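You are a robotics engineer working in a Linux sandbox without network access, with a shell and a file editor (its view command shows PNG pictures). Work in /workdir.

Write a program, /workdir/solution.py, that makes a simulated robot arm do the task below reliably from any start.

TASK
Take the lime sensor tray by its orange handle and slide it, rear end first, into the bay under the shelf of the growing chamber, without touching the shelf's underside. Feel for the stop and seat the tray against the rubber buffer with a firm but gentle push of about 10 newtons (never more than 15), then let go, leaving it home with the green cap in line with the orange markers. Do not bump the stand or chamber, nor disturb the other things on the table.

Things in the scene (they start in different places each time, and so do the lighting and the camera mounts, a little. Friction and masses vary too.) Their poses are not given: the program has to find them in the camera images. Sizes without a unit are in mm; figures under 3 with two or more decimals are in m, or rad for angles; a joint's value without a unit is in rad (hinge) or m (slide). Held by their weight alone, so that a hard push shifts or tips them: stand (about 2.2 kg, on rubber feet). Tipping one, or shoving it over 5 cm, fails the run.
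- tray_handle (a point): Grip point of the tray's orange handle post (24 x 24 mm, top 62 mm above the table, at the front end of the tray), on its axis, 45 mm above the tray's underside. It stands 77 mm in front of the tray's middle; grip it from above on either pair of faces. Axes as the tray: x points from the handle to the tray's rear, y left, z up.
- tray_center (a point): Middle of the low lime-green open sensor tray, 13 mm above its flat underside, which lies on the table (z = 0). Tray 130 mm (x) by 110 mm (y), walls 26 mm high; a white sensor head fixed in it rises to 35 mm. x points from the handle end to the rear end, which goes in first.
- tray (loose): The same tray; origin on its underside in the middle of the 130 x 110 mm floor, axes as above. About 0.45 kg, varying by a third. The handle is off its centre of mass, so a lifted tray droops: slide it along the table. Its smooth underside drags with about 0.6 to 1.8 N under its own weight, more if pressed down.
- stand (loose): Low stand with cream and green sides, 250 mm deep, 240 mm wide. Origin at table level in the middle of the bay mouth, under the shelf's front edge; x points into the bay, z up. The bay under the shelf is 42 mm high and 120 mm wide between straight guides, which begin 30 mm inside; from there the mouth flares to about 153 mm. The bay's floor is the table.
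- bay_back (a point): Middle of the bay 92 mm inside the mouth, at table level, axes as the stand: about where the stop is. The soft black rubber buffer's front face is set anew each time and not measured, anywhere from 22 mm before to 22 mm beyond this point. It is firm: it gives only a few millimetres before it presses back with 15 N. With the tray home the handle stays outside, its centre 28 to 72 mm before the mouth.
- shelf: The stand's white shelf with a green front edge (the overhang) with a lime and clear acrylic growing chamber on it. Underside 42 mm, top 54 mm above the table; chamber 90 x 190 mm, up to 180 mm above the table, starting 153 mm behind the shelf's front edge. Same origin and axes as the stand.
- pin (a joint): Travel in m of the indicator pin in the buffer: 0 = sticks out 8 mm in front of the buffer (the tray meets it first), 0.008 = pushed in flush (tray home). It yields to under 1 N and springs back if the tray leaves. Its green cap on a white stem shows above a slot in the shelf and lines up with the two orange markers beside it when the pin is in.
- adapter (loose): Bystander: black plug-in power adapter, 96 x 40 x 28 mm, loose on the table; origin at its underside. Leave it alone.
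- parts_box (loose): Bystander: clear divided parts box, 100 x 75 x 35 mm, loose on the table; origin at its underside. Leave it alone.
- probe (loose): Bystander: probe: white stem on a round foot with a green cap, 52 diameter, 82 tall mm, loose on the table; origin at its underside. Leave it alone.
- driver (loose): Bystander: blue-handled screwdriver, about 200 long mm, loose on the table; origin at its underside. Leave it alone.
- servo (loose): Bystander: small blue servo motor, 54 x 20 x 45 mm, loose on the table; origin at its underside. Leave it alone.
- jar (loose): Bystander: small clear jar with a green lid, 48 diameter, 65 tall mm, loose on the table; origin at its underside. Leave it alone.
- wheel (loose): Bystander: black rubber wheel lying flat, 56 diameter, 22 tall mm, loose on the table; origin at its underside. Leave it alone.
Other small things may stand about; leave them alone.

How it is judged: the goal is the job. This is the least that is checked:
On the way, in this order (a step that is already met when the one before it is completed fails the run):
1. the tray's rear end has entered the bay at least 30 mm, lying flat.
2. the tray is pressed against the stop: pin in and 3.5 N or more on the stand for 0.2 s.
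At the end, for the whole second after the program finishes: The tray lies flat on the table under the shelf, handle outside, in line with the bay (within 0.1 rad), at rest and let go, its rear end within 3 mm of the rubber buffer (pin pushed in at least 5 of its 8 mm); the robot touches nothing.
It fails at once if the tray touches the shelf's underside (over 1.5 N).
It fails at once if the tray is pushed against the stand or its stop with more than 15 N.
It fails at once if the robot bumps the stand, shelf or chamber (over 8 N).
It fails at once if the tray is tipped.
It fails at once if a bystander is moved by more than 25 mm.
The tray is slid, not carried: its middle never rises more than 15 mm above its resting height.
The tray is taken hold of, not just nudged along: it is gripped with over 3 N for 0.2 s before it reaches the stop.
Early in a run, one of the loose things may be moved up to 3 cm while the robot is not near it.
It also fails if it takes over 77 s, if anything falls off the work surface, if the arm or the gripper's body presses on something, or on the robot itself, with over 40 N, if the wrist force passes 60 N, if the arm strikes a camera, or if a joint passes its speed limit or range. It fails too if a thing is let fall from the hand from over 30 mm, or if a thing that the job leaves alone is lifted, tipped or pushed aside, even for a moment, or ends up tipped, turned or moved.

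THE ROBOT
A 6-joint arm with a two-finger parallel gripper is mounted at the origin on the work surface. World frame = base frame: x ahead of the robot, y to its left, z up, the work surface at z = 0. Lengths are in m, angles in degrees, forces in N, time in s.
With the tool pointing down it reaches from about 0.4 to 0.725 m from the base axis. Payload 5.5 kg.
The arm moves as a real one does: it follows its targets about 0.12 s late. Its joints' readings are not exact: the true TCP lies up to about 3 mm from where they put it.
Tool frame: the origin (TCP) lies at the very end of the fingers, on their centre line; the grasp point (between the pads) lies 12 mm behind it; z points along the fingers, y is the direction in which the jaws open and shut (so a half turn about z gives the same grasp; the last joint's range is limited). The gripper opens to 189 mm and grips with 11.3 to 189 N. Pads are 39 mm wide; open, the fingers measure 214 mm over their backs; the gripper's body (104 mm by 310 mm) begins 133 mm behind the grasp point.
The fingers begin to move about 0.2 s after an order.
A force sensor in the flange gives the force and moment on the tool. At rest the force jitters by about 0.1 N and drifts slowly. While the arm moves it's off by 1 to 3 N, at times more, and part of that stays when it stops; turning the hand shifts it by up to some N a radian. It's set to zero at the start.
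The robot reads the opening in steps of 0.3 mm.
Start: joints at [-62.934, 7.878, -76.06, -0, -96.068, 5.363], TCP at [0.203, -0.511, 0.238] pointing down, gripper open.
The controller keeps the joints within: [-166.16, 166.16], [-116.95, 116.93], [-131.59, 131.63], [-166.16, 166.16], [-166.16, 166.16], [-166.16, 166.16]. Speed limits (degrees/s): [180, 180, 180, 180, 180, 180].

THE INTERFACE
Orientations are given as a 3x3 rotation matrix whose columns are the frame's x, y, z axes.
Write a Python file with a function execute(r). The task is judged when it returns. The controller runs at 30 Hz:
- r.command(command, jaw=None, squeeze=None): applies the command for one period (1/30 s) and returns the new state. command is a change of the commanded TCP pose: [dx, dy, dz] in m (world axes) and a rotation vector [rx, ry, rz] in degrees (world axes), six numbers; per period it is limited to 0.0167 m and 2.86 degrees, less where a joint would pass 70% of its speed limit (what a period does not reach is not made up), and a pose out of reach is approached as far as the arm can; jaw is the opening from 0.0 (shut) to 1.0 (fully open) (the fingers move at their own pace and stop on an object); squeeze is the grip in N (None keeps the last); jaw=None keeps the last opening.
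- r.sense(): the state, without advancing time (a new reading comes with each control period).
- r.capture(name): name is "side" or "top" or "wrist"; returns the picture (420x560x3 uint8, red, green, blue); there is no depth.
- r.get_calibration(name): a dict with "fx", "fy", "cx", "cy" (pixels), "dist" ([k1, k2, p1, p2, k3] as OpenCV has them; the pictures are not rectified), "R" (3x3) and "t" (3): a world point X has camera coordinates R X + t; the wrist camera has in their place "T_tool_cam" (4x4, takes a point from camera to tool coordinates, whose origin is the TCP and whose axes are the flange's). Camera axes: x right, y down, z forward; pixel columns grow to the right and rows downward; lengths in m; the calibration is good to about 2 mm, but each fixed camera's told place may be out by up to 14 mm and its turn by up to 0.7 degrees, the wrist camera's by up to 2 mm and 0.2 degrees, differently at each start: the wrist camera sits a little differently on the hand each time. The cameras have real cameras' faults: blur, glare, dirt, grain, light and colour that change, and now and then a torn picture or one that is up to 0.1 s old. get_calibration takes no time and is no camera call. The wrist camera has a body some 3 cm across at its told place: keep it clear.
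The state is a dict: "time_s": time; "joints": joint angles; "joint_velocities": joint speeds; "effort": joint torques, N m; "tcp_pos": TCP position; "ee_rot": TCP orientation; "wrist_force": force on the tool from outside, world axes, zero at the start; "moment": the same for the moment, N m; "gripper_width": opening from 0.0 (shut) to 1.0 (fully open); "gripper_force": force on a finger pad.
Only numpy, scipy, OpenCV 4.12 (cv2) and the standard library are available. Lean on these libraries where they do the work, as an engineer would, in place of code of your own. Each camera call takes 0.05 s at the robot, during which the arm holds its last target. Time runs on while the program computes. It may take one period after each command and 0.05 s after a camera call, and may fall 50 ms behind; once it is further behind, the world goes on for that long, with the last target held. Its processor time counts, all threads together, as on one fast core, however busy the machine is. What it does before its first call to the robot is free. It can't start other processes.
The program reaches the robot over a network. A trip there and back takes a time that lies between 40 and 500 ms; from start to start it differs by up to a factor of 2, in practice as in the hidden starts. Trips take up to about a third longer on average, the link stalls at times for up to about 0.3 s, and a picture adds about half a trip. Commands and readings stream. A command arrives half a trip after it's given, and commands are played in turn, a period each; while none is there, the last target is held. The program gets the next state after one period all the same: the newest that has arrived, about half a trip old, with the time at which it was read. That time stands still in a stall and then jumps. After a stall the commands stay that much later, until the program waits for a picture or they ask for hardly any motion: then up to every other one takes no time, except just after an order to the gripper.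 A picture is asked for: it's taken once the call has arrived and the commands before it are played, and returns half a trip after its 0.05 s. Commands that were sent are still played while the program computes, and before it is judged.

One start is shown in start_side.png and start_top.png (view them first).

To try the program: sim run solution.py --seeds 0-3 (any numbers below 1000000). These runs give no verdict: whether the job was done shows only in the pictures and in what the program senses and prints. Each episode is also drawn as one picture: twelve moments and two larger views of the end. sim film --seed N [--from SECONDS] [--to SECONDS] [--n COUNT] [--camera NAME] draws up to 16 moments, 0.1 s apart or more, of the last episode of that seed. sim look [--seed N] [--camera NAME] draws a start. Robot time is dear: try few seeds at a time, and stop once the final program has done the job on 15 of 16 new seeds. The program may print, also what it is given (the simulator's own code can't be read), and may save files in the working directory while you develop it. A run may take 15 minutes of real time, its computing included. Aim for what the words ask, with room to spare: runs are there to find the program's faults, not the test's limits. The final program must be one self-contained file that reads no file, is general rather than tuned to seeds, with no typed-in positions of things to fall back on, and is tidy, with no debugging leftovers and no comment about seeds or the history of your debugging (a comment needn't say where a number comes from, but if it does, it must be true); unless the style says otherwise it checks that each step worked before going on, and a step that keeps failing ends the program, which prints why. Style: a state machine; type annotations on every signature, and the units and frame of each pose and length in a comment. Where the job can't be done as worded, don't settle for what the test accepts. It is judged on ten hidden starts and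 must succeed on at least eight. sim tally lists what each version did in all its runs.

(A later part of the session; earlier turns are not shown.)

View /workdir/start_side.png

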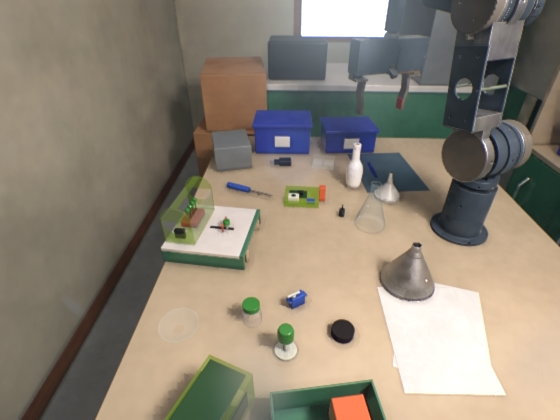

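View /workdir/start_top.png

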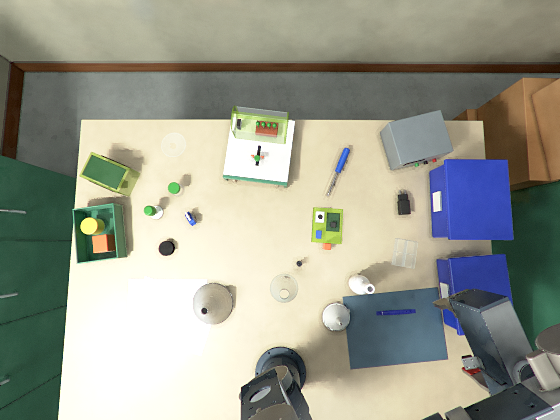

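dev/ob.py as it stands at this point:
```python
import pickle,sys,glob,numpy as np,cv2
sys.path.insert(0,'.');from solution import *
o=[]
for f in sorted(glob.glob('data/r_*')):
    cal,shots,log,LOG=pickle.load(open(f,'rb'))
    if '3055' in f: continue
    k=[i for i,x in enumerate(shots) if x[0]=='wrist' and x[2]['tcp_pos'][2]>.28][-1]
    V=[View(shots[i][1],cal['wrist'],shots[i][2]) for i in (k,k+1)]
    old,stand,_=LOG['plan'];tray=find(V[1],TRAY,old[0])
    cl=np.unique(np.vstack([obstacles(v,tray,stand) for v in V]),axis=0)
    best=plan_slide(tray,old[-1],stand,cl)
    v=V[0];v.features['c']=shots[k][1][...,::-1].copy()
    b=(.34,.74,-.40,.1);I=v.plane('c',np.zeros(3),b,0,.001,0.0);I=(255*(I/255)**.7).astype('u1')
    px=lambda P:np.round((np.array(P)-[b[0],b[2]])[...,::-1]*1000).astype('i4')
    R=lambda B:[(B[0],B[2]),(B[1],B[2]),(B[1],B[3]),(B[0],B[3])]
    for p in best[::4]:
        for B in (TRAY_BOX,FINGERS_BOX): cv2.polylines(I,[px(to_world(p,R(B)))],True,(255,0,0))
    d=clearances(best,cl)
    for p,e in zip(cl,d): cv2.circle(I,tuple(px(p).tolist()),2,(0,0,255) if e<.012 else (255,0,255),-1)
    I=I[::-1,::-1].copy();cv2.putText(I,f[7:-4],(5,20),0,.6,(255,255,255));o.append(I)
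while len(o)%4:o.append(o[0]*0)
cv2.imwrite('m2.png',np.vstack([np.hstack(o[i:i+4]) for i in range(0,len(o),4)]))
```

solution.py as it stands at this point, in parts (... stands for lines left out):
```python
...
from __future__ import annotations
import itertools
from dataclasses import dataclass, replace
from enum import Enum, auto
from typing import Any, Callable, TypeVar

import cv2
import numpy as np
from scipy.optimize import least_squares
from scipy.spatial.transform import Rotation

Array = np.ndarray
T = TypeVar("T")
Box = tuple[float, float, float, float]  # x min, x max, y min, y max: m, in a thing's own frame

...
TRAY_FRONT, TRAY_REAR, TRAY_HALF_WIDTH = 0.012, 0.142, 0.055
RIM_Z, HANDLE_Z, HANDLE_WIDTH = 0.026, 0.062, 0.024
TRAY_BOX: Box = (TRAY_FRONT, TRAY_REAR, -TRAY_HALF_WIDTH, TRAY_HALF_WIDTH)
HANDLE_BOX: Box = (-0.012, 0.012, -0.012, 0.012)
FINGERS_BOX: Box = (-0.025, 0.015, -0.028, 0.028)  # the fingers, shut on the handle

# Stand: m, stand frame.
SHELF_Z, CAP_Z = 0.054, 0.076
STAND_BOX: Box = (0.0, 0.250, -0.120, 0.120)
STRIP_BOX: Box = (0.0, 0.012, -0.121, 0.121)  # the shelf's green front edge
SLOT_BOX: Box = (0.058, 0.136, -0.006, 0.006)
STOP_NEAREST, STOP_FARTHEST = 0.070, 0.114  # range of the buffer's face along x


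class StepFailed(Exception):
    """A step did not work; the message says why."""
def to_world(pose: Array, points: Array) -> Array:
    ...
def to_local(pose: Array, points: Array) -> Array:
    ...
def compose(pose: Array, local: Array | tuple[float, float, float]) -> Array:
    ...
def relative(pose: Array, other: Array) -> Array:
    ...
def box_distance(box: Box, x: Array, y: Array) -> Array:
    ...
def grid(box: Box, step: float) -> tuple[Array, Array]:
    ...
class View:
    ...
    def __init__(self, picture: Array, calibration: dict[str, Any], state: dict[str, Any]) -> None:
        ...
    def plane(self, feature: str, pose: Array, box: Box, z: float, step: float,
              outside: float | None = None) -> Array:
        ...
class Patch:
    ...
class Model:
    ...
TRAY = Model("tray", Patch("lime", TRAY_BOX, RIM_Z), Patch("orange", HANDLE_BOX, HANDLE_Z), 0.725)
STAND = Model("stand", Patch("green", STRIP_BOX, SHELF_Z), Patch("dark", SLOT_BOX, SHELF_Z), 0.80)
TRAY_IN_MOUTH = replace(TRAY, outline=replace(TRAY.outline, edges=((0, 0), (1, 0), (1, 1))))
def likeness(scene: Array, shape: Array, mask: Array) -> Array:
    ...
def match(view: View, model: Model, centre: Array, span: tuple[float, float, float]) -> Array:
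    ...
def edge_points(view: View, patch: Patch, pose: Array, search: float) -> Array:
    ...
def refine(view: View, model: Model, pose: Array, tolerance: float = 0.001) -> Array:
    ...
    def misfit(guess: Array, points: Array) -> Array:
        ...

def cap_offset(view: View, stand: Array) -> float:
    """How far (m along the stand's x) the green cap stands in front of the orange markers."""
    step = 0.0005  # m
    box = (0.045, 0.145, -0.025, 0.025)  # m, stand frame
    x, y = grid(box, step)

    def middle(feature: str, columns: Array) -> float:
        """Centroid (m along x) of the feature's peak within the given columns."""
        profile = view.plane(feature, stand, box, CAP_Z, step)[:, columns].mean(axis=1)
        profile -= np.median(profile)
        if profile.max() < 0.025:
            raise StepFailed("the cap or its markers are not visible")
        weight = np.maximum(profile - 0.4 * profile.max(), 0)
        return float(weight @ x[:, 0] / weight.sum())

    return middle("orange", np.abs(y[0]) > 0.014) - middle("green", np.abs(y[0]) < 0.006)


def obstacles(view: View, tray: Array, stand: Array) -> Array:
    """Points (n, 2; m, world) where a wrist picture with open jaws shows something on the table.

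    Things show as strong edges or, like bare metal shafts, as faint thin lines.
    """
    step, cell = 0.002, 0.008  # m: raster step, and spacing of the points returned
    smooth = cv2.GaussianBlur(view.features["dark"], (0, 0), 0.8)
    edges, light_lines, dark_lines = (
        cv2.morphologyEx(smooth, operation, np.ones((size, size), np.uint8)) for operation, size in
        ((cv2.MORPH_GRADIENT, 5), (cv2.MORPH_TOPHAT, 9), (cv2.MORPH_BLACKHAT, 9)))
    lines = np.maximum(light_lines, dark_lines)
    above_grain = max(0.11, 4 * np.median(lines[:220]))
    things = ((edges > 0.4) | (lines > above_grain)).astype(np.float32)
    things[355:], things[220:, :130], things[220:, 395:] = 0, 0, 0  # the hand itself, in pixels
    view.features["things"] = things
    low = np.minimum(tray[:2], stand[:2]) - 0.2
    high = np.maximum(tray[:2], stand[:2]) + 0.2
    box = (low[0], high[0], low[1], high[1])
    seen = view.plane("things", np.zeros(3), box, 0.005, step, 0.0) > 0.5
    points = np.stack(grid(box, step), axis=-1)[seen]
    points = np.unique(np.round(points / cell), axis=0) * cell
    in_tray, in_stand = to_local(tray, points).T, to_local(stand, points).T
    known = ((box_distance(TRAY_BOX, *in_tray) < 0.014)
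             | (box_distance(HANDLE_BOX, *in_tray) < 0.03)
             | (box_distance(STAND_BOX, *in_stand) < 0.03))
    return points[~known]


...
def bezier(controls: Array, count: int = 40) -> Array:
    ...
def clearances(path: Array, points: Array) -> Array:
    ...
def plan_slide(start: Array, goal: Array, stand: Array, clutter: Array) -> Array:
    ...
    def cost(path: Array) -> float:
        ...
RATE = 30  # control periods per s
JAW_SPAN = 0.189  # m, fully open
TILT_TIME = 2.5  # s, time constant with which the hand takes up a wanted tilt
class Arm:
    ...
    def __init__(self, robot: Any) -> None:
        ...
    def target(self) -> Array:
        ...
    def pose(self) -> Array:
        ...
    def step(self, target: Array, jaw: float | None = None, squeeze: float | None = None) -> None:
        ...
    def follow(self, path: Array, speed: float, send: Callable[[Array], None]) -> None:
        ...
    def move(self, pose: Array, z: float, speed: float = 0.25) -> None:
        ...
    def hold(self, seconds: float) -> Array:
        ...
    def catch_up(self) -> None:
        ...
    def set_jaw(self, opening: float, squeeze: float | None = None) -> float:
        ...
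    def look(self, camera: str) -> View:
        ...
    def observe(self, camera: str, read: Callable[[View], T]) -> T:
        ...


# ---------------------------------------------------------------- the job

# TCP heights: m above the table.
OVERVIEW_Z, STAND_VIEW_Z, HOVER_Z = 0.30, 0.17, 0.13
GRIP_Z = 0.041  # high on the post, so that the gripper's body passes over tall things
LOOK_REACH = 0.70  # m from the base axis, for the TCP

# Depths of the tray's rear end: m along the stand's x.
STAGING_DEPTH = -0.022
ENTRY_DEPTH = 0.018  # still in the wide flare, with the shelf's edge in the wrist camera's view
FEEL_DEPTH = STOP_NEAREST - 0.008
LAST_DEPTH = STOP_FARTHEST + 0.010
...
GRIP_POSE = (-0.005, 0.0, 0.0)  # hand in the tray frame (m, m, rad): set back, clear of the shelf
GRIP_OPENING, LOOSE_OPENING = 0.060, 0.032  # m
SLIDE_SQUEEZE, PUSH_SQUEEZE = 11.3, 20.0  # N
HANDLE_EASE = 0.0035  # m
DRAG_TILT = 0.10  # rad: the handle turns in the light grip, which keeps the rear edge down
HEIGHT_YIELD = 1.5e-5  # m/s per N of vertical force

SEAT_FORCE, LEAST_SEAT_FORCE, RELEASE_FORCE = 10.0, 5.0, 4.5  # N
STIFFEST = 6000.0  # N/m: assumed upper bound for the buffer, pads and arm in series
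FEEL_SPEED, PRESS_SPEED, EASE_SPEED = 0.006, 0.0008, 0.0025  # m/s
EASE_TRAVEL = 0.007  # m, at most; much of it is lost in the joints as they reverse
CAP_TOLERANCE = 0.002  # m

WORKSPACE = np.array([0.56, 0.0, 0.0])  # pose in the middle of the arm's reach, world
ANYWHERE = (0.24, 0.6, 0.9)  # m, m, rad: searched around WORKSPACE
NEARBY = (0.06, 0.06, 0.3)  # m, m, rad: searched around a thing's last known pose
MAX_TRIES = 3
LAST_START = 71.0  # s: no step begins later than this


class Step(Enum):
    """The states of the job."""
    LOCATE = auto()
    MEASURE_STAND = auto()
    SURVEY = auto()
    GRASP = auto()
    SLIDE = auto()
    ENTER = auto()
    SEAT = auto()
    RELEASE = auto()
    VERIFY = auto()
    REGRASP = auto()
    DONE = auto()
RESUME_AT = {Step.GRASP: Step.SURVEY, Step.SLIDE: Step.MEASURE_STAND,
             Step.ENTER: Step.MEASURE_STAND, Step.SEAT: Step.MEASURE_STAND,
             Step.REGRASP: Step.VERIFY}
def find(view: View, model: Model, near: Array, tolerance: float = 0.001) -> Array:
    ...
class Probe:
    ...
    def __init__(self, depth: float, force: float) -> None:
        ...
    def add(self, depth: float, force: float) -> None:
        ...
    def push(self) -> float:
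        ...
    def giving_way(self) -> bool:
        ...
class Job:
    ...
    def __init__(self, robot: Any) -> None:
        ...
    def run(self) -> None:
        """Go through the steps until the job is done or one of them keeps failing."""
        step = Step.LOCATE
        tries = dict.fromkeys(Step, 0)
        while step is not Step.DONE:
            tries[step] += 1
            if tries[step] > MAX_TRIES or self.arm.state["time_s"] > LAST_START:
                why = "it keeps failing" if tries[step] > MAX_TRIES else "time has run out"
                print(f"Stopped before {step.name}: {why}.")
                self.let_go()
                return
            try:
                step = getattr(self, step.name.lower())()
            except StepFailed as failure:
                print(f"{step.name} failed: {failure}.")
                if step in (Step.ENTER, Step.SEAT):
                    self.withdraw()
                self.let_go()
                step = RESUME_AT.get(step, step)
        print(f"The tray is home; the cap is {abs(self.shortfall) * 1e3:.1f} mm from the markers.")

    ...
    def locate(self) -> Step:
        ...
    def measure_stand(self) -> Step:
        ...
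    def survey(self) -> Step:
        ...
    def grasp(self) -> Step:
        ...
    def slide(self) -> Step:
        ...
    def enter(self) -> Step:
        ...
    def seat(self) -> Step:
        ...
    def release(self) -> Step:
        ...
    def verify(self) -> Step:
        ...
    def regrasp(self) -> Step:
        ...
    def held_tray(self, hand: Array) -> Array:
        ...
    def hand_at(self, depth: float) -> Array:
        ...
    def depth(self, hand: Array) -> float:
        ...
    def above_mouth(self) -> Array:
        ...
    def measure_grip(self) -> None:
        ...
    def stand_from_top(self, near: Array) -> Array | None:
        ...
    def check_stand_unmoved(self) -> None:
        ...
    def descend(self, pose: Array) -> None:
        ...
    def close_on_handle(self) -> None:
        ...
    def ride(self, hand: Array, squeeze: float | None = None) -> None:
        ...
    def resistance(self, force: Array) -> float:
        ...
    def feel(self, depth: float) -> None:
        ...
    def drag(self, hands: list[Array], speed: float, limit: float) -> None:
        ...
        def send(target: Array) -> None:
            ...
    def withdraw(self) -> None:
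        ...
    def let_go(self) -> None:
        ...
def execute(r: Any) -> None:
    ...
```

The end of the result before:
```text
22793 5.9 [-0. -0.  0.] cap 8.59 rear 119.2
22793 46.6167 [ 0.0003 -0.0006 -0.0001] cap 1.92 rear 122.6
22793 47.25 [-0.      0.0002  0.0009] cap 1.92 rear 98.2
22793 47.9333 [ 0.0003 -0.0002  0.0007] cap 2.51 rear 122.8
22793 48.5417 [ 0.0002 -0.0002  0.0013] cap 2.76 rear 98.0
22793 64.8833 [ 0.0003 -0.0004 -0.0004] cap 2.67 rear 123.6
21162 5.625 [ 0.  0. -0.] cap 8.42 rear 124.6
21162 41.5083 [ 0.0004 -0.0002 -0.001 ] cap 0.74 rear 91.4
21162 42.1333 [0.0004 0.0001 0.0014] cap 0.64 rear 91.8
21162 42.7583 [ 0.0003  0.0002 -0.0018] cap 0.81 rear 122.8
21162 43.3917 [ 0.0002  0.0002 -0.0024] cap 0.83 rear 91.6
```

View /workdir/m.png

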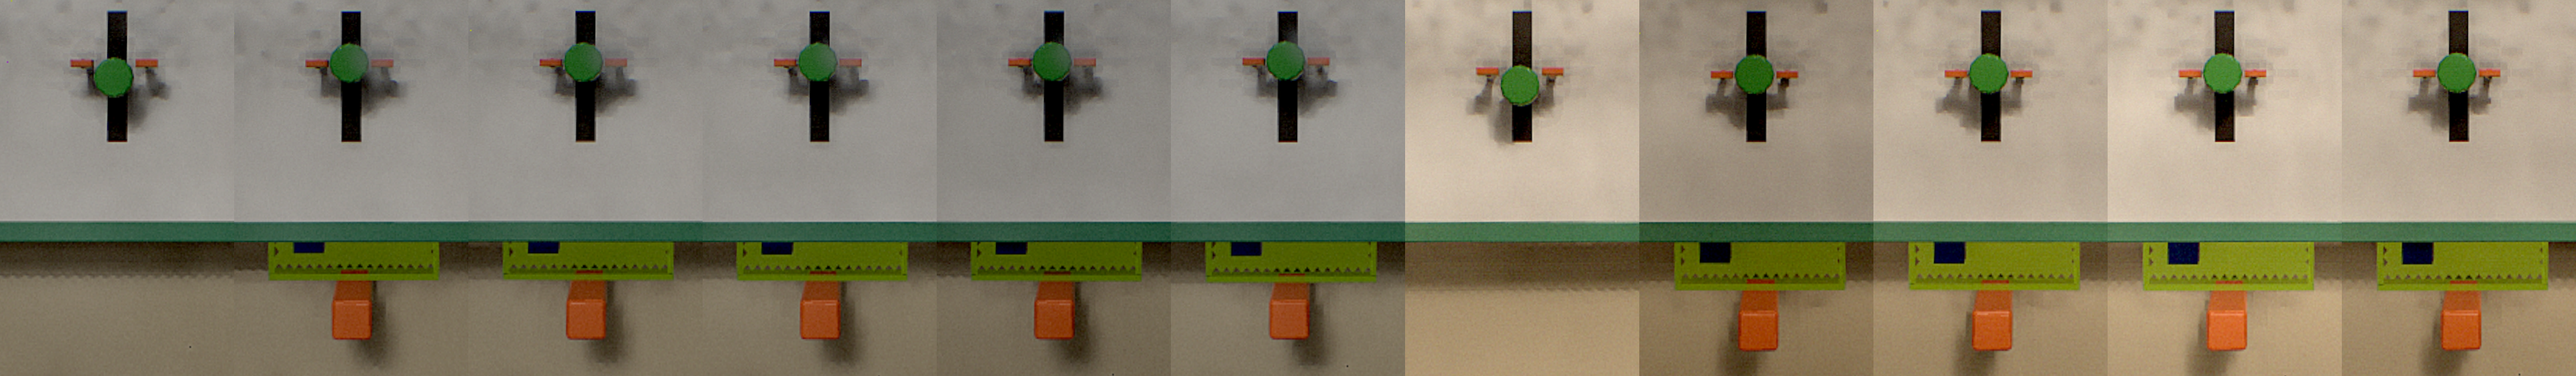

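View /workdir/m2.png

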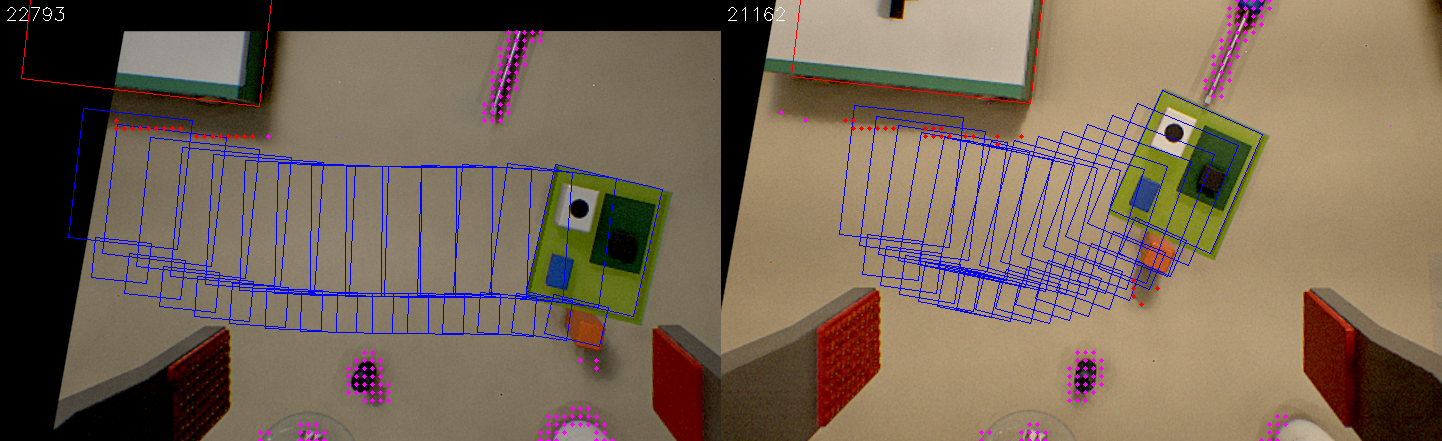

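```bash
cd /workdir; python3 - <<'E'
s=open('solution.py').read()
def rep(a,b):
    global s
    assert s.count(a)==1,a
    s=s.replace(a,b)
a=s.index("    def middle(");b=s.index("def obstacles")
s=s[:a]+'''    def middle(feature: str, columns: Array, length: float) -> float:
        """x (m) midway between the two edges of a thing about `length` (m) long in `columns`."""
        profile = view.plane(feature, stand, box, CAP_Z, step)[:, columns].mean(axis=1)
        slope = gaussian_filter1d(profile, 2, order=1)
        near, far = x[slope.argmax(), 0], x[slope.argmin(), 0]
        if min(slope.max(), -slope.min()) < 0.003 or abs(far - near - length) > 0.003:
            raise StepFailed("the cap or its markers are not visible")
        return (near + far) / 2

    markers = middle("orange", np.abs(y[0]) > 0.014, MARKER_LENGTH)
    return markers - middle("green", np.abs(y[0]) < 0.004, CAP_DIAMETER)


'''+s[b:]
rep("from scipy.optimize","from scipy.ndimage import gaussian_filter1d\nfrom scipy.optimize")
rep("SHELF_Z, CAP_Z = 0.054, 0.076\n","SHELF_Z, CAP_Z = 0.054, 0.076\nCAP_DIAMETER, MARKER_LENGTH = 0.021, 0.004\n")
rep("             | (box_distance(STAND_BOX, *in_stand) < 0.03))","             | (box_distance(STAND_SHADOW_BOX, *in_stand) < 0))")
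rep("STRIP_BOX: Box","STAND_SHADOW_BOX: Box = (-0.060, 0.280, -0.150, 0.150)  # the stand with the edges of its shadow\nSTRIP_BOX: Box")
rep("LOOK_REACH = 0.70 ","LOOK_REACH = 0.72 ")
rep("LAST_START = 71.0  # s: no step begins later than this\n","LAST_START, LAST_REGRASP = 72.0, 57.0  # s: later than this, a step could not be finished in time\n")
rep('''            if tries[step] > MAX_TRIES or self.arm.state["time_s"] > LAST_START:
''','''            latest = LAST_REGRASP if step is Step.REGRASP else LAST_START
            if tries[step] > MAX_TRIES or self.arm.state["time_s"] > latest:
''')
open('solution.py','w').write(s)
E
cat > dev/c2.py <<'E'
import pickle,sys,glob,numpy as np,cv2
sys.path.insert(0,'.');import solution as S;from solution import *
for f in sorted(glob.glob('data/r_*')):
    cal,shots,log,LOG=pickle.load(open(f,'rb'));st=LOG['plan'][1];o=[]
    for n,im,s in shots:
        if n=='wrist' and .16<s['tcp_pos'][2]<.18:
            v=View(im,cal['wrist'],s);e=find(v,STAND,st)
            try:o.append(round(float(cap_offset(v,e))*1e3,2))
            except StepFailed:o.append(None)
    x,y=grid((.045,.145,-.025,.025),.0005);w=[]
    for ft,c in(('orange',abs(y[0])>.014),('green',abs(y[0])<.004)):
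        sl=gaussian_filter1d(v.plane(ft,e,(.045,.145,-.025,.025),CAP_Z,.0005)[:,c].mean(1),2,order=1);w+=[(sl.argmin()-sl.argmax())/2,round(float(min(sl.max(),-sl.min())),3)]
    print(f,o,np.array(w))
E
python3 dev/c2.py; python3 dev/ob.py
```

View /workdir/m2.png

```text
data/r_12268.pkl [8.25, 1.0, 0.5] [ 4.5   0.07 21.5   0.1 ]
data/r_14094.pkl [8.25, 7.75, 0.75, 1.0, 0.5, 0.5] [ 4.     0.066 22.     0.086]
data/r_15104.pkl [None, None, None, None, 1.25, None] [  4.      0.063 -11.      0.08 ]
data/r_17060.pkl [8.5, 0.25, 0.75] [ 4.     0.045 21.5    0.06 ]
data/r_1788.pkl [8.25, 1.25, 1.0, 1.0, 0.75] [ 4.     0.033 21.5    0.032]
data/r_19117.pkl [8.0, 0.5, 0.5, 0.5, 0.5] [ 4.     0.047 21.     0.072]
data/r_21162.pkl [7.75, 0.0, 0.0, 0.0, 0.0] [ 4.     0.052 22.     0.068]
data/r_22793.pkl [8.5, 0.25, 0.0, -0.25, -0.25, None] [  4.      0.043 -35.5     0.062]
data/r_23599.pkl [9.0, 1.5, 1.5, 1.5, 1.5] [ 3.5    0.075 21.5    0.09 ]
data/r_27499.pkl [8.75, 8.5, 1.75, 2.0] [ 4.     0.056 22.     0.061]
data/r_3055.pkl [8.25, 8.0, 8.5, 8.25, 8.0, 1.75, 1.75, 1.5, 1.5] [ 4.     0.079 21.     0.075]
data/r_38119.pkl [8.0, 0.25, -0.25] [ 4.     0.068 21.5    0.079]
data/r_4710.pkl [8.0, None, 0.5, 0.5, 0.25] [ 4.     0.05  21.5    0.052]
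data/r_5515.pkl [8.5, 5.25, 5.5, 5.25, 5.5, None] [ 4.     0.06  -2.5    0.057]
data/r_6367.pkl [8.0, 0.75, 0.25, 0.25, 0.75] [ 4.     0.055 21.5    0.072]
```

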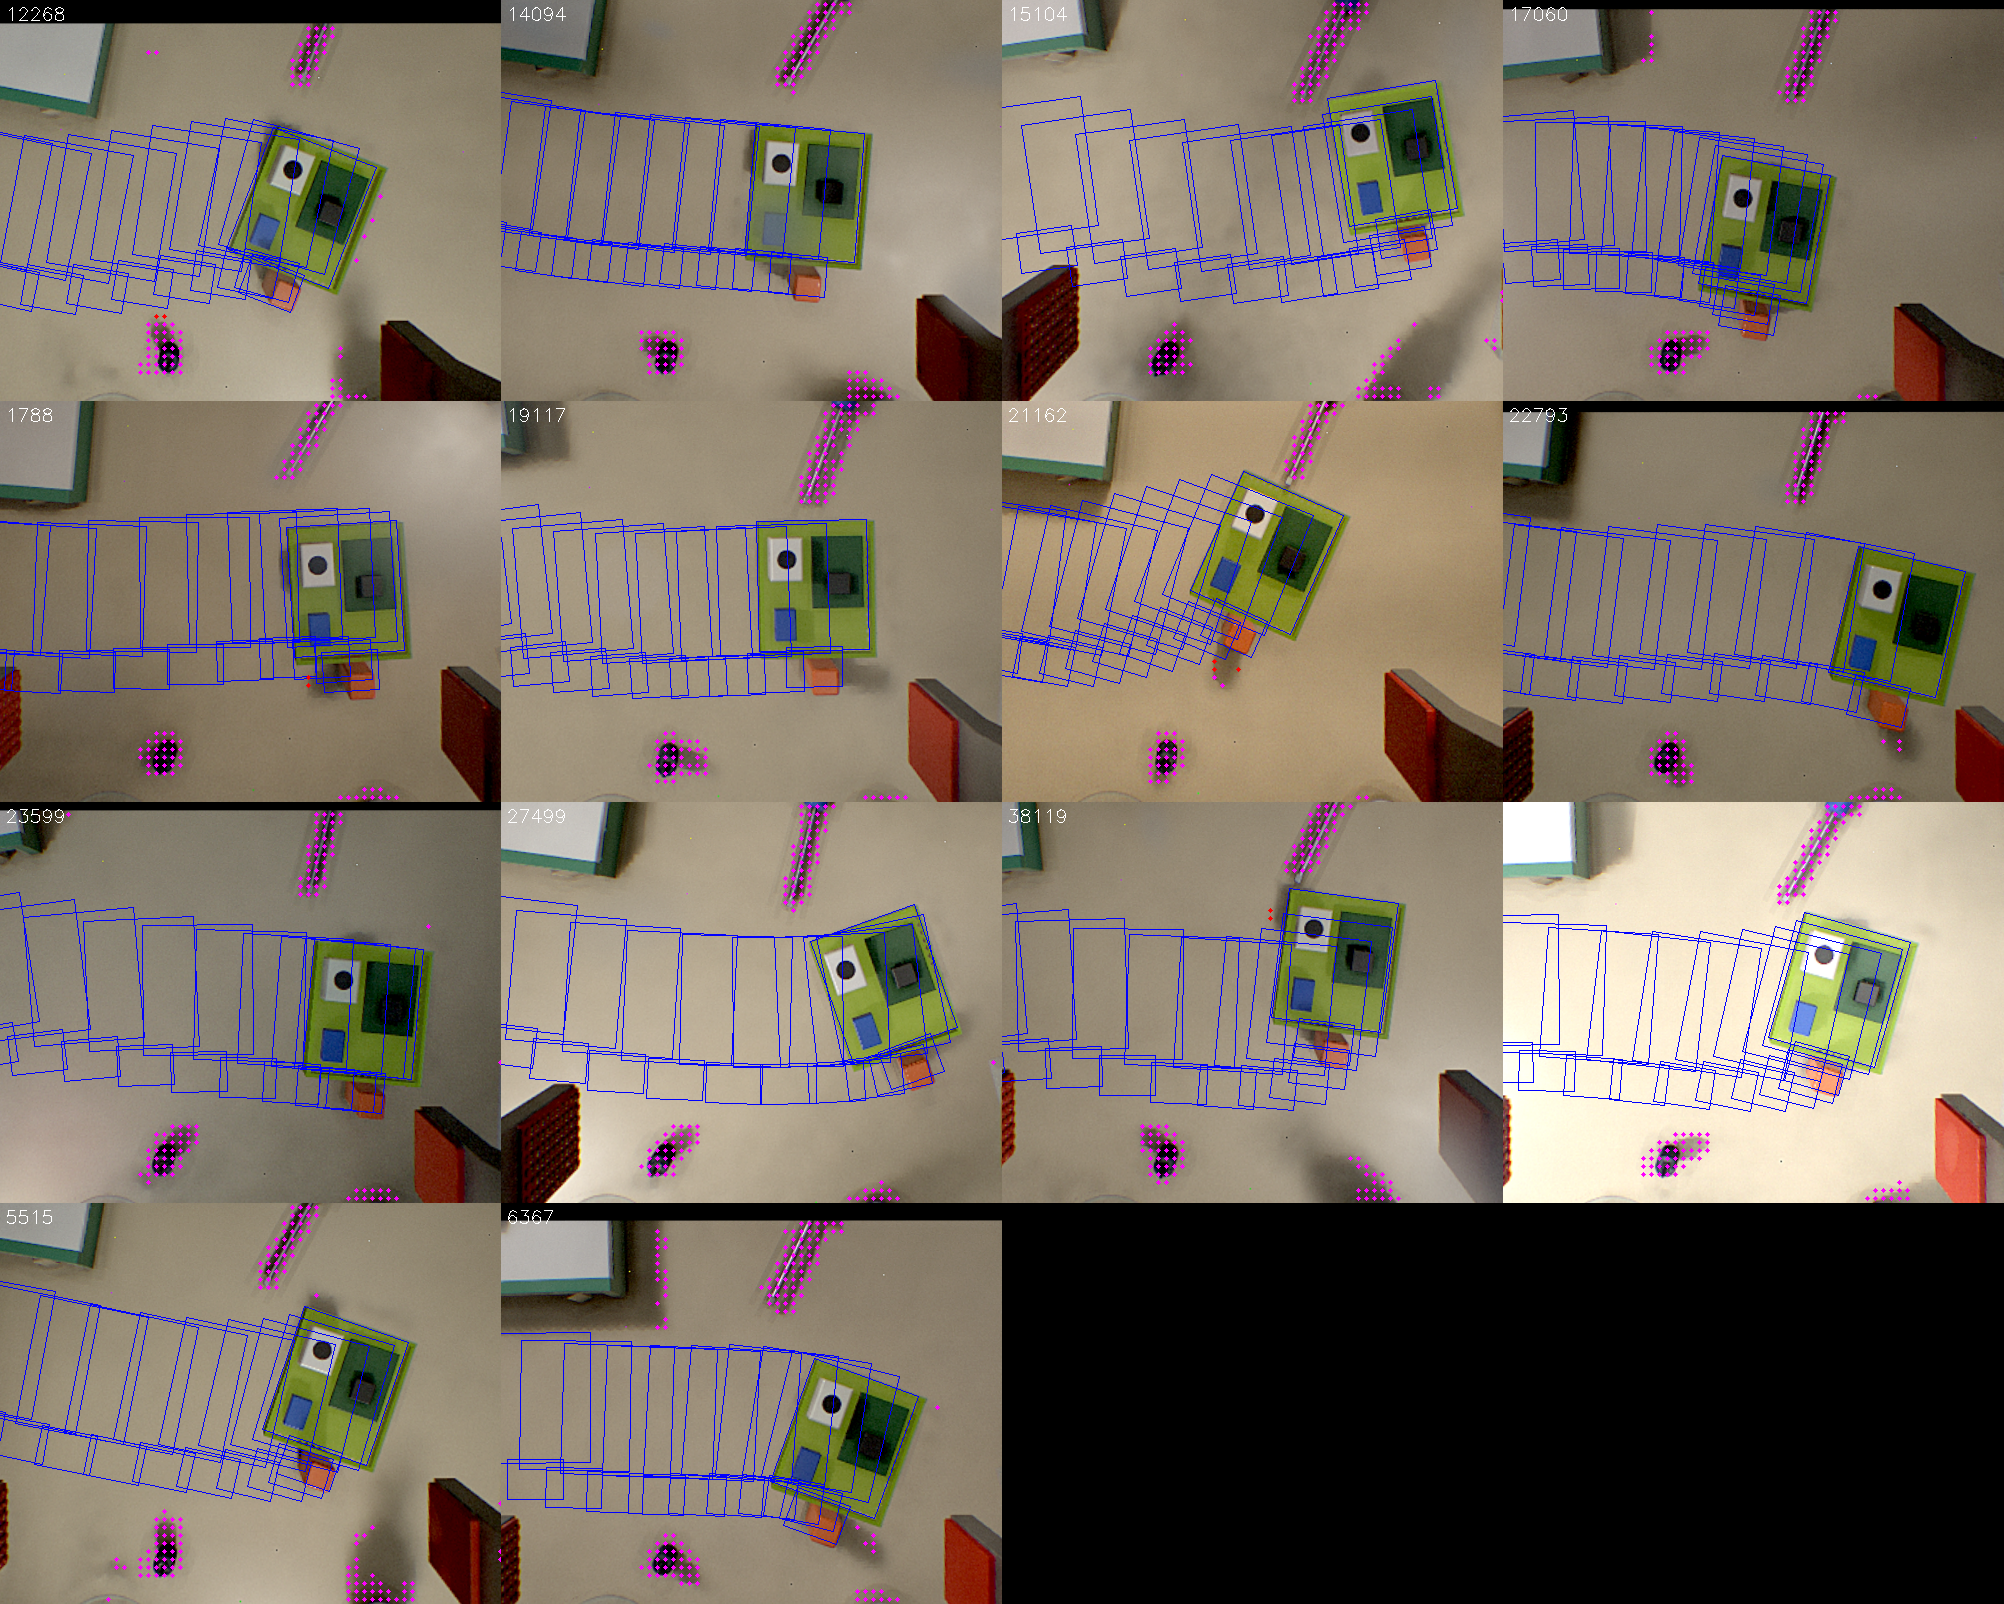

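```bash
cd /workdir; python3 - <<'E'
s=open('solution.py').read()
def rep(a,b):
    global s
    assert s.count(a)==1,a
    s=s.replace(a,b)
a=s.index("        near, far = x[");b=s.index("    markers = middle(")
s=s[:a]+'''        span = round(length / step)
        both_edges = np.maximum(slope[:-span], 0) * np.maximum(-slope[span:], 0)
        if np.sqrt(both_edges.max()) < 0.008:
            raise StepFailed("the cap or its markers are not visible")
        return x[both_edges.argmax(), 0] + length / 2

'''+s[b:]
rep("= 0.021, 0.004","= 0.0215, 0.004")
rep("CAP_TOLERANCE = 0.002 ","CAP_TOLERANCE = 0.0024 ")
open('solution.py','w').write(s)
E
python3 dev/c2.py | sed 's/\] \[.*/]/'; awk 'length>100' solution.py; sim run solution.py --seeds 300-307 | grep -v drawn | tee f3.txt
```

```text
data/r_12268.pkl [8.75, 0.75, 0.75]
data/r_14094.pkl [8.25, 7.75, 0.75, 0.75, 0.75, 0.75]
data/r_15104.pkl [8.25, 8.75, 1.25, 1.25, 1.25, 1.25]
data/r_17060.pkl [8.25, 0.75, 0.75]
data/r_1788.pkl [7.75, 1.25, 0.75, 1.25, 0.75]
data/r_19117.pkl [8.25, 0.75, 0.25, 0.75, 0.25]
data/r_21162.pkl [7.75, -0.25, 0.25, 0.25, -0.25]
data/r_22793.pkl [8.25, 0.25, 0.25, -0.25, -0.25, -0.25]
data/r_23599.pkl [8.75, 1.75, 1.75, 1.25, 1.25]
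data/r_27499.pkl [8.75, 8.25, 1.75, 2.25]
data/r_3055.pkl [8.25, 7.75, 8.25, 8.25, 7.75, 1.75, 1.75, 1.75, 1.25]
data/r_38119.pkl [8.25, 0.25, -0.25]
data/r_4710.pkl [8.25, -0.25, 0.75, 0.25, 0.25]
data/r_5515.pkl [8.75, 5.25, 5.25, 5.75, 5.75, 0.25]
data/r_6367.pkl [8.25, 0.75, 0.25, 0.25, 0.75]
seed 300: ran (42.18 s, 0.97 s of it while the program computed)
  peaks (forces smoothed over 0.04 s; joint_speed as a share of its limit): {'wrist_N': 11.35, 'joint_speed': 0.28}
  printed:
    Seated with 10.1 N, 72 mm inside the bay.
    The tray is home; the cap is 0.3 mm from the markers.
seed 301: ran (43.36 s, 0.92 s of it while the program computed)
  peaks (forces smoothed over 0.04 s; joint_speed as a share of its limit): {'wrist_N': 12.44, 'joint_speed': 0.29}
  printed:
    Seated with 9.9 N, 75 mm inside the bay.
    The tray is home; the cap is 0.3 mm from the markers.
seed 302: ran (65.68 s, 1.26 s of it while the program computed)
  peaks (forces smoothed over 0.04 s; joint_speed as a share of its limit): {'wrist_N': 12.04, 'joint_speed': 0.26}
  printed:
    SLIDE failed: the stand has been moved.
    Seated with 9.9 N, 106 mm inside the bay.
    The tray is home; the cap is 0.3 mm from the markers.
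seed 303: ran (51.63 s, 0.95 s of it while the program computed)
  peaks (forces smoothed over 0.04 s; joint_speed as a share of its limit): {'wrist_N': 12.08, 'joint_speed': 0.23}
  printed:
    Seated with 10.2 N, 112 mm inside the bay.
    The tray is home; the cap is 0.3 mm from the markers.
seed 304: ran (60.72 s, 1.2 s of it while the program computed)
  peaks (forces smoothed over 0.04 s; joint_speed as a share of its limit): {'wrist_N': 12.08, 'joint_speed': 0.28}
  printed:
    SLIDE failed: the stand has been moved.
    Seated with 9.1 N, 88 mm inside the bay.
    The tray is home; the cap is 0.3 mm from the markers.
seed 305: ran (49.33 s, 1.04 s of it while the program computed)
  peaks (forces smoothed over 0.04 s; joint_speed as a share of its limit): {'wrist_N': 12.25, 'joint_speed': 0.23}
  printed:
    Seated with 10.4 N, 107 mm inside the bay.
    The tray is home; the cap is 0.3 mm from the markers.
seed 306: ran (45.08 s, 0.91 s of it while the program computed)
  peaks (forces smoothed over 0.04 s; joint_speed as a share of its limit): {'wrist_N': 11.01, 'joint_speed': 0.27}
  printed:
    Seated with 7.5 N, 77 mm inside the bay.
    The tray is home; the cap is 0.3 mm from the markers.
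seed 307: ran (49.44 s, 0.98 s of it while the program computed)
  peaks (forces smoothed over 0.04 s; joint_speed as a share of its limit): {'wrist_N': 11.22, 'joint_speed': 0.24}
  printed:
    Seated with 10.1 N, 102 mm inside the bay.
    The tray is home; the cap is 0.3 mm from the markers.
8 run
```

```bash
cd /workdir; sim run solution.py --seeds 308-315 | grep -v drawn | tee f4.txt; sim film --seed 300 --from 8 --to 38 --n 2 --camera top; ls -t pics | head -3; python3 -c "
import cv2,glob;print([cv2.imread(f).shape for f in glob.glob('pics/part_*_300.png')])"
```

```text
seed 308: ran (44.34 s, 0.88 s of it while the program computed)
  peaks (forces smoothed over 0.04 s; joint_speed as a share of its limit): {'wrist_N': 11.76, 'joint_speed': 0.28}
  printed:
    Seated with 9.7 N, 74 mm inside the bay.
    The tray is home; the cap is 0.8 mm from the markers.
seed 309: ran (62.57 s, 1.19 s of it while the program computed)
  peaks (forces smoothed over 0.04 s; joint_speed as a share of its limit): {'wrist_N': 11.93, 'joint_speed': 0.25}
  printed:
    SLIDE failed: the stand has been moved.
    Seated with 7.3 N, 110 mm inside the bay.
    The tray is home; the cap is 0.2 mm from the markers.
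seed 310: ran (47.67 s, 0.9 s of it while the program computed)
  peaks (forces smoothed over 0.04 s; joint_speed as a share of its limit): {'wrist_N': 12.07, 'joint_speed': 0.26}
  printed:
    Seated with 9.0 N, 89 mm inside the bay.
    The tray is home; the cap is 0.3 mm from the markers.
seed 311: ran (47.66 s, 0.94 s of it while the program computed)
  peaks (forces smoothed over 0.04 s; joint_speed as a share of its limit): {'wrist_N': 11.45, 'joint_speed': 0.21}
  printed:
    Seated with 9.8 N, 102 mm inside the bay.
    The tray is home; the cap is 0.3 mm from the markers.
seed 312: ran (49.13 s, 0.97 s of it while the program computed)
  peaks (forces smoothed over 0.04 s; joint_speed as a share of its limit): {'wrist_N': 12.02, 'joint_speed': 0.25}
  printed:
    Seated with 8.1 N, 103 mm inside the bay.
    The tray is home; the cap is 0.3 mm from the markers.
seed 313: ran (46.43 s, 0.95 s of it while the program computed)
  peaks (forces smoothed over 0.04 s; joint_speed as a share of its limit): {'wrist_N': 11.72, 'joint_speed': 0.26}
  printed:
    Seated with 8.6 N, 87 mm inside the bay.
    The tray is home; the cap is 0.2 mm from the markers.
seed 314: ran (48.88 s, 0.93 s of it while the program computed)
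  peaks (forces smoothed over 0.04 s; joint_speed as a share of its limit): {'wrist_N': 10.49, 'joint_speed': 0.26}
  printed:
    Seated with 8.7 N, 107 mm inside the bay.
    The tray is home; the cap is 0.3 mm from the markers.
seed 315: ran (44.06 s, 0.87 s of it while the program computed)
  peaks (forces smoothed over 0.04 s; joint_speed as a share of its limit): {'wrist_N': 9.16, 'joint_speed': 0.3}
  printed:
    Seated with 7.4 N, 75 mm inside the bay.
    The tray is home; the cap is 0.3 mm from the markers.
8 run
picture: /workdir/pics/part_1_300.png
part_1_300.png
film_60_315.png
film_60_314.png
[(450, 1200, 3)]
```

```bash
cd /workdir; python3 - <<'E'
import re,subprocess,cv2,numpy as np,glob
T=dict(re.findall(r'seed (\d+): ran \(([\d.]+)',open('f3.txt').read()+open('f4.txt').read()))
o=[];e=[]
for s,t in T.items():
    p=subprocess.run(f'sim film --seed {s} --from 6.5 --to {float(t)-.2} --n 2 --camera top',shell=True,capture_output=True,text=True).stdout.split()[-1]
    im=cv2.imread(p);a,b=[cv2.cvtColor(x,cv2.COLOR_BGR2GRAY) for x in (im[:,:600],im[:,600:])]
    o.append(cv2.resize(np.dstack([a,a,b])[110:370,120:500],None,fx=1.3,fy=1.3))
    f=cv2.imread(sorted(glob.glob(f'pics/film_*_{s}.png'))[-1]);e.append(f[675:1000,100:500])
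g=lambda o:np.vstack([np.hstack(o[i:i+4]) for i in range(0,16,4)])
cv2.imwrite('m.png',g(o));cv2.imwrite('m2.png',g(e))
E
sim tally | tail -8
```

View /workdir/m.png

View /workdir/m2.png

```text
version 8, dev/try.py: 1 runs, on seeds 2; peak wrist force 10 N, highest fall 0 mm, largest shift of a thing to be left alone 0 mm
version 9, dev/try2.py: 1 runs, on seeds 4; peak wrist force 14 N, highest fall 0 mm, largest shift of a thing to be left alone 0 mm
version 10, dev/try3.py: 1 runs, on seeds 5; peak wrist force 12 N, highest fall 0 mm, largest shift of a thing to be left alone 0 mm
version 11, solution.py: 8 runs, on seeds 100-107; peak wrist force 13 N, highest fall 0 mm, largest shift of a thing to be left alone 0 mm
version 12, dev/try.py: 3 runs, on seeds 102-104; peak wrist force 12 N, highest fall 0 mm, largest shift of a thing to be left alone 0 mm
version 13, solution.py: 8 runs, on seeds 200-207; peak wrist force 17 N, highest fall 0 mm, largest shift of a thing to be left alone 0 mm
version 14, dev/try.py: 2 runs, on seeds 204,207; peak wrist force 17 N, highest fall 0 mm, largest shift of a thing to be left alone 0 mm
version 15, solution.py as it stands: 16 runs, on seeds 300-315; peak wrist force 12 N, highest fall 0 mm, largest shift of a thing to be left alone 0 mm
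```

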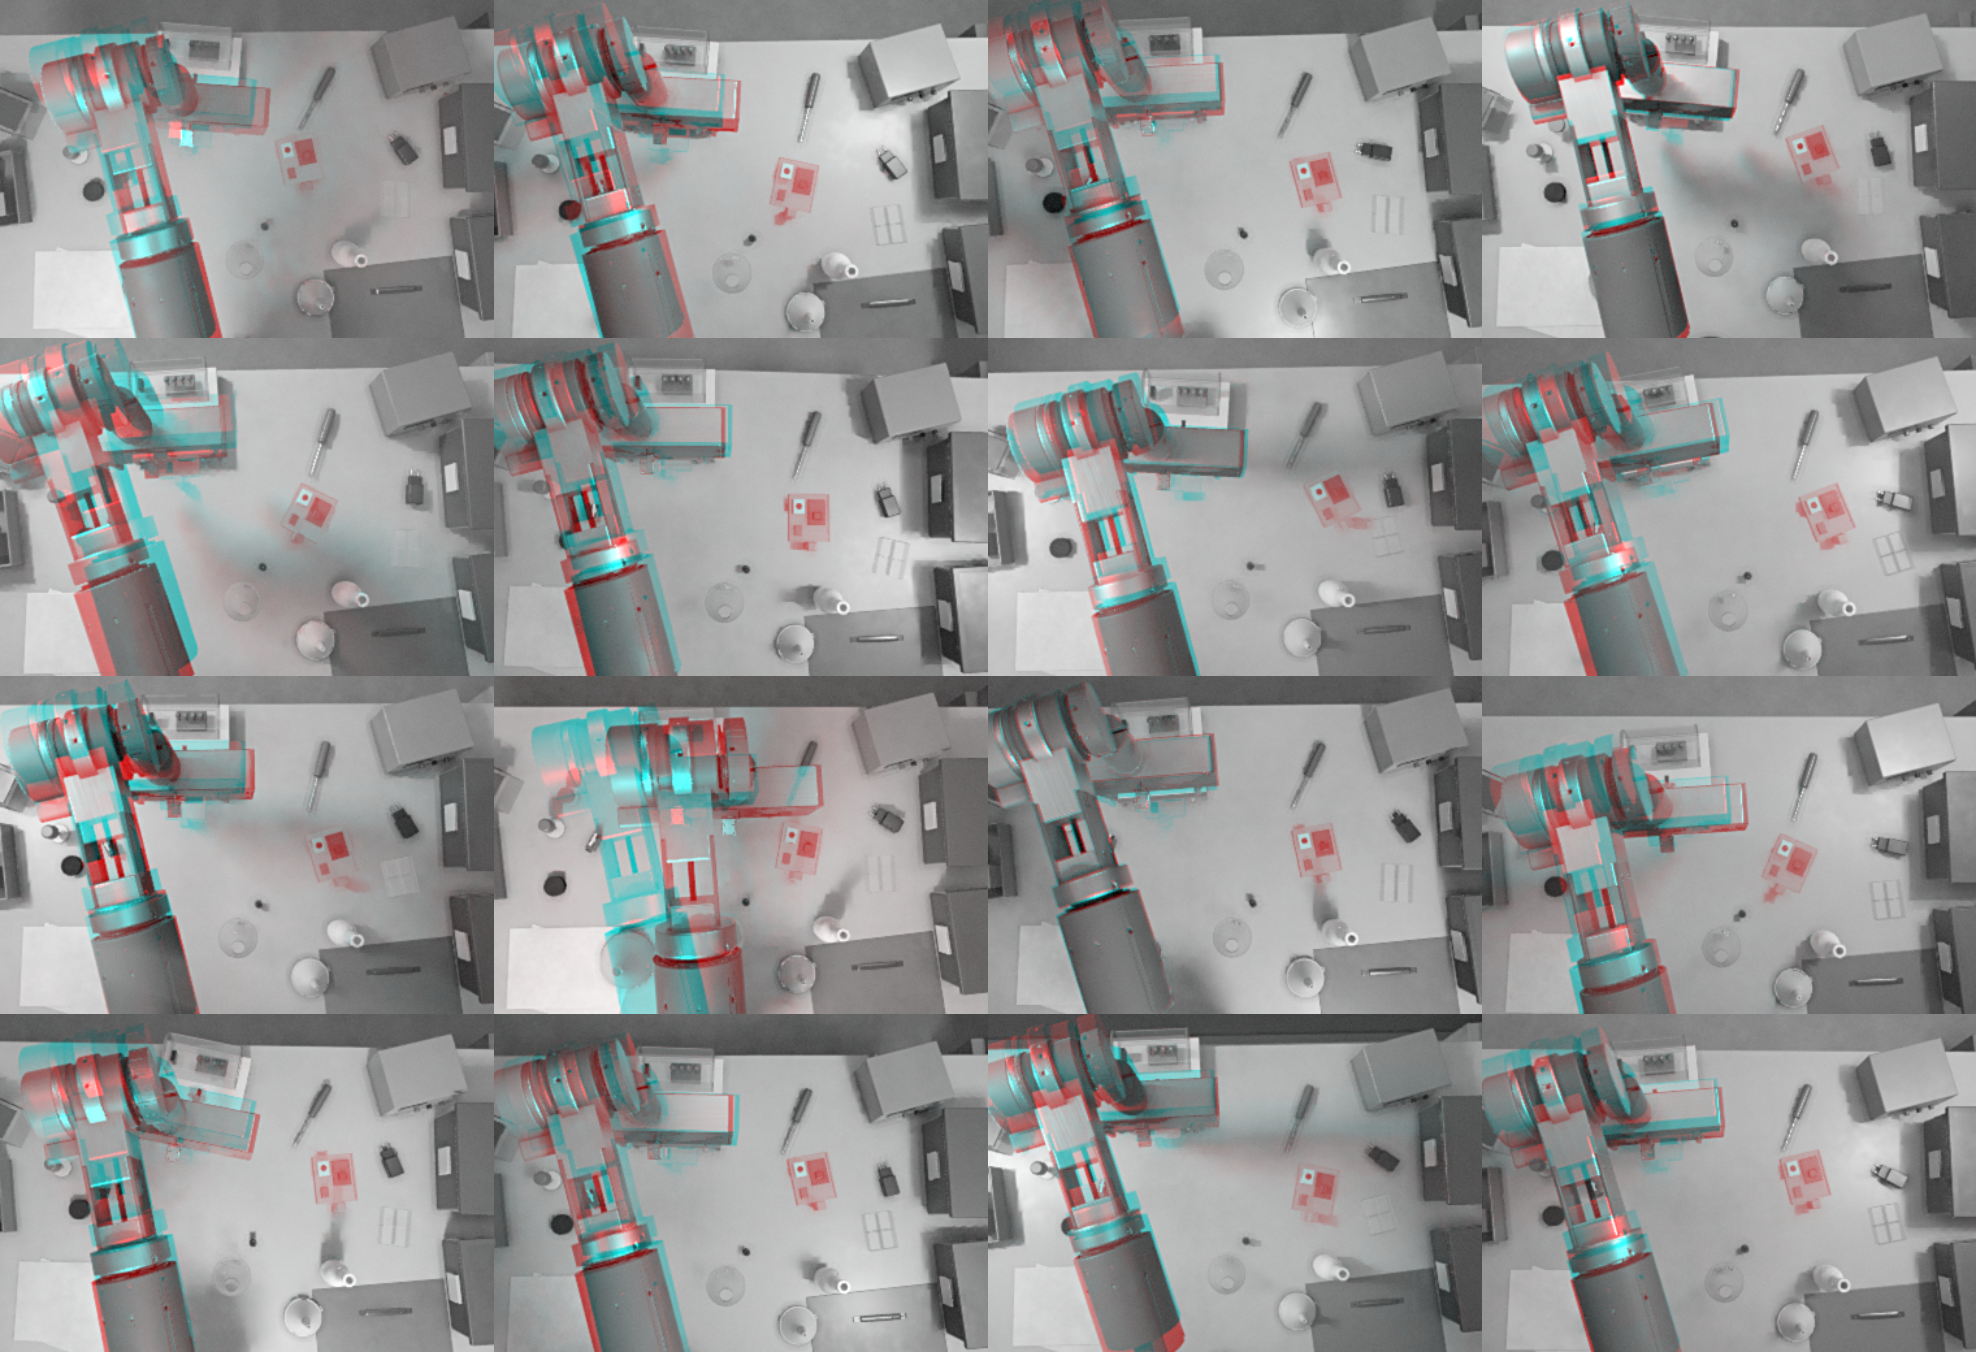

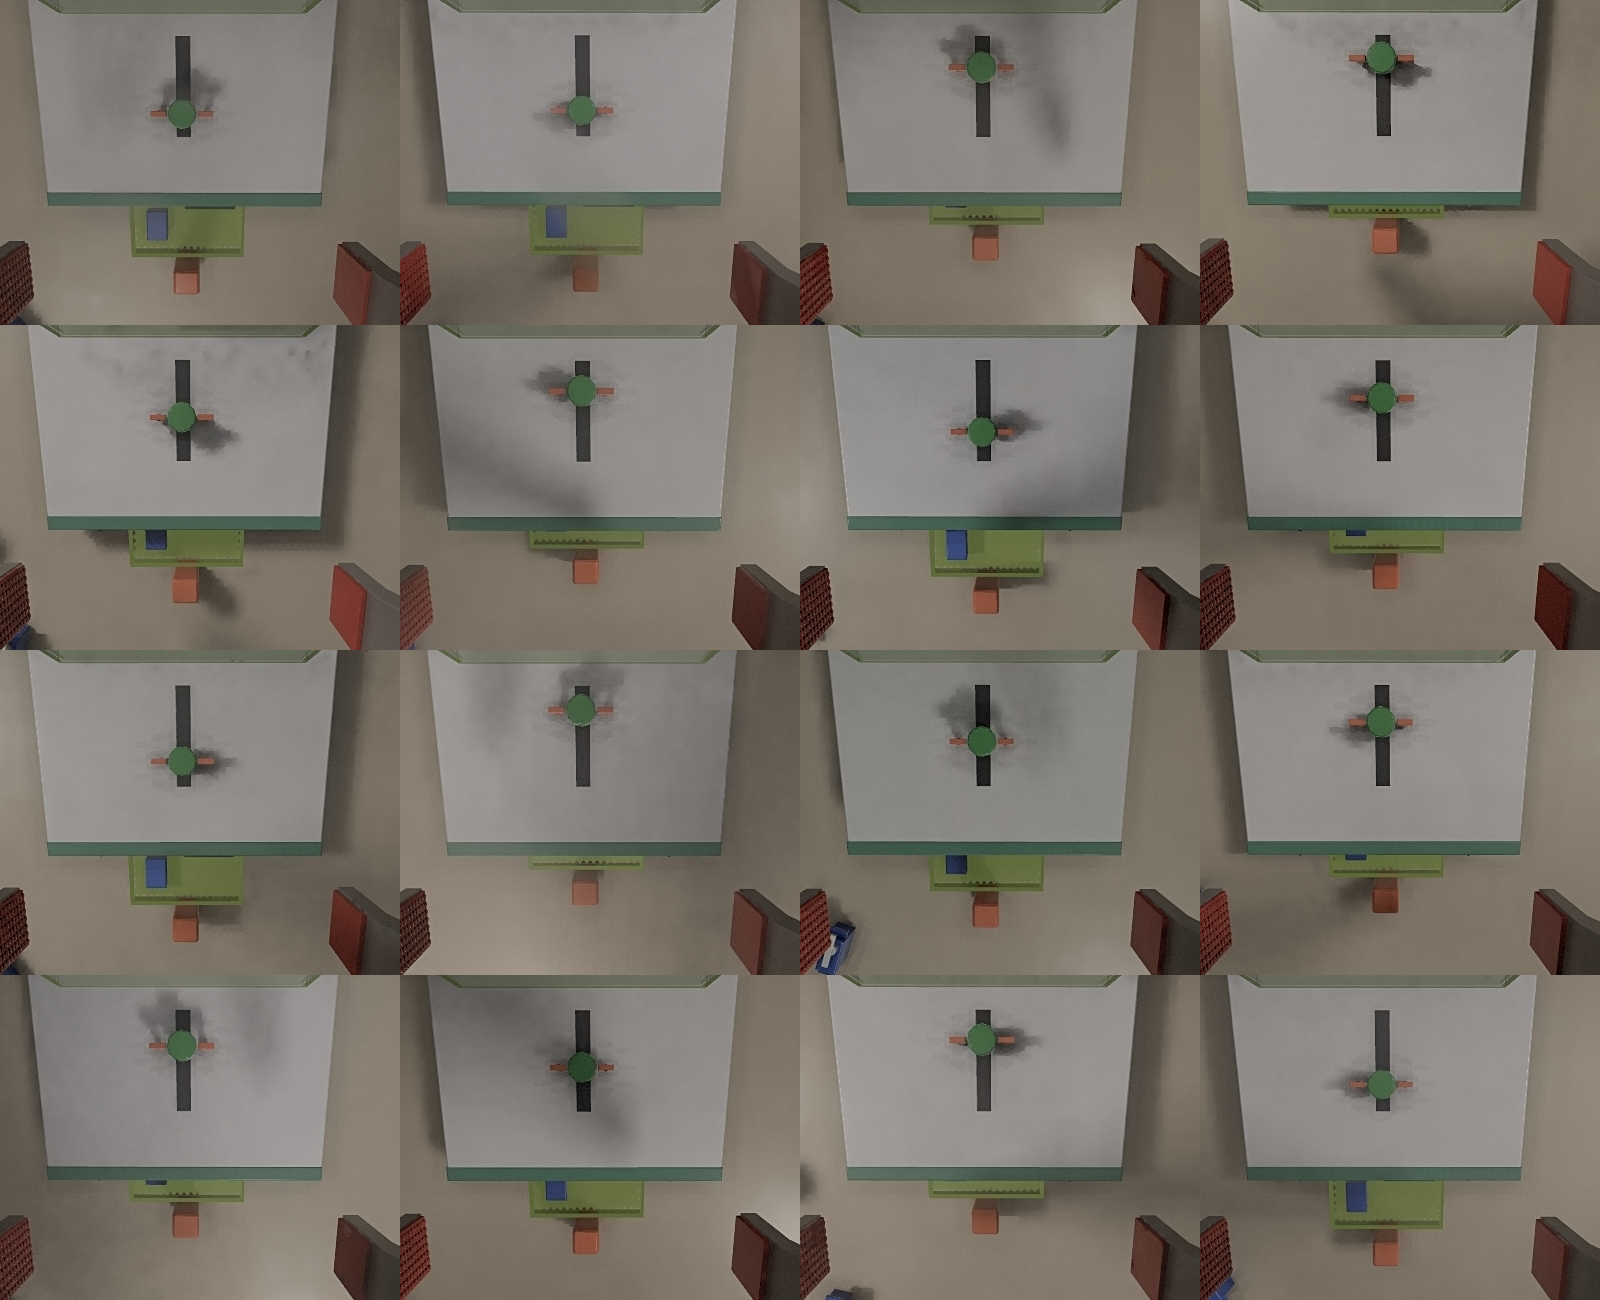

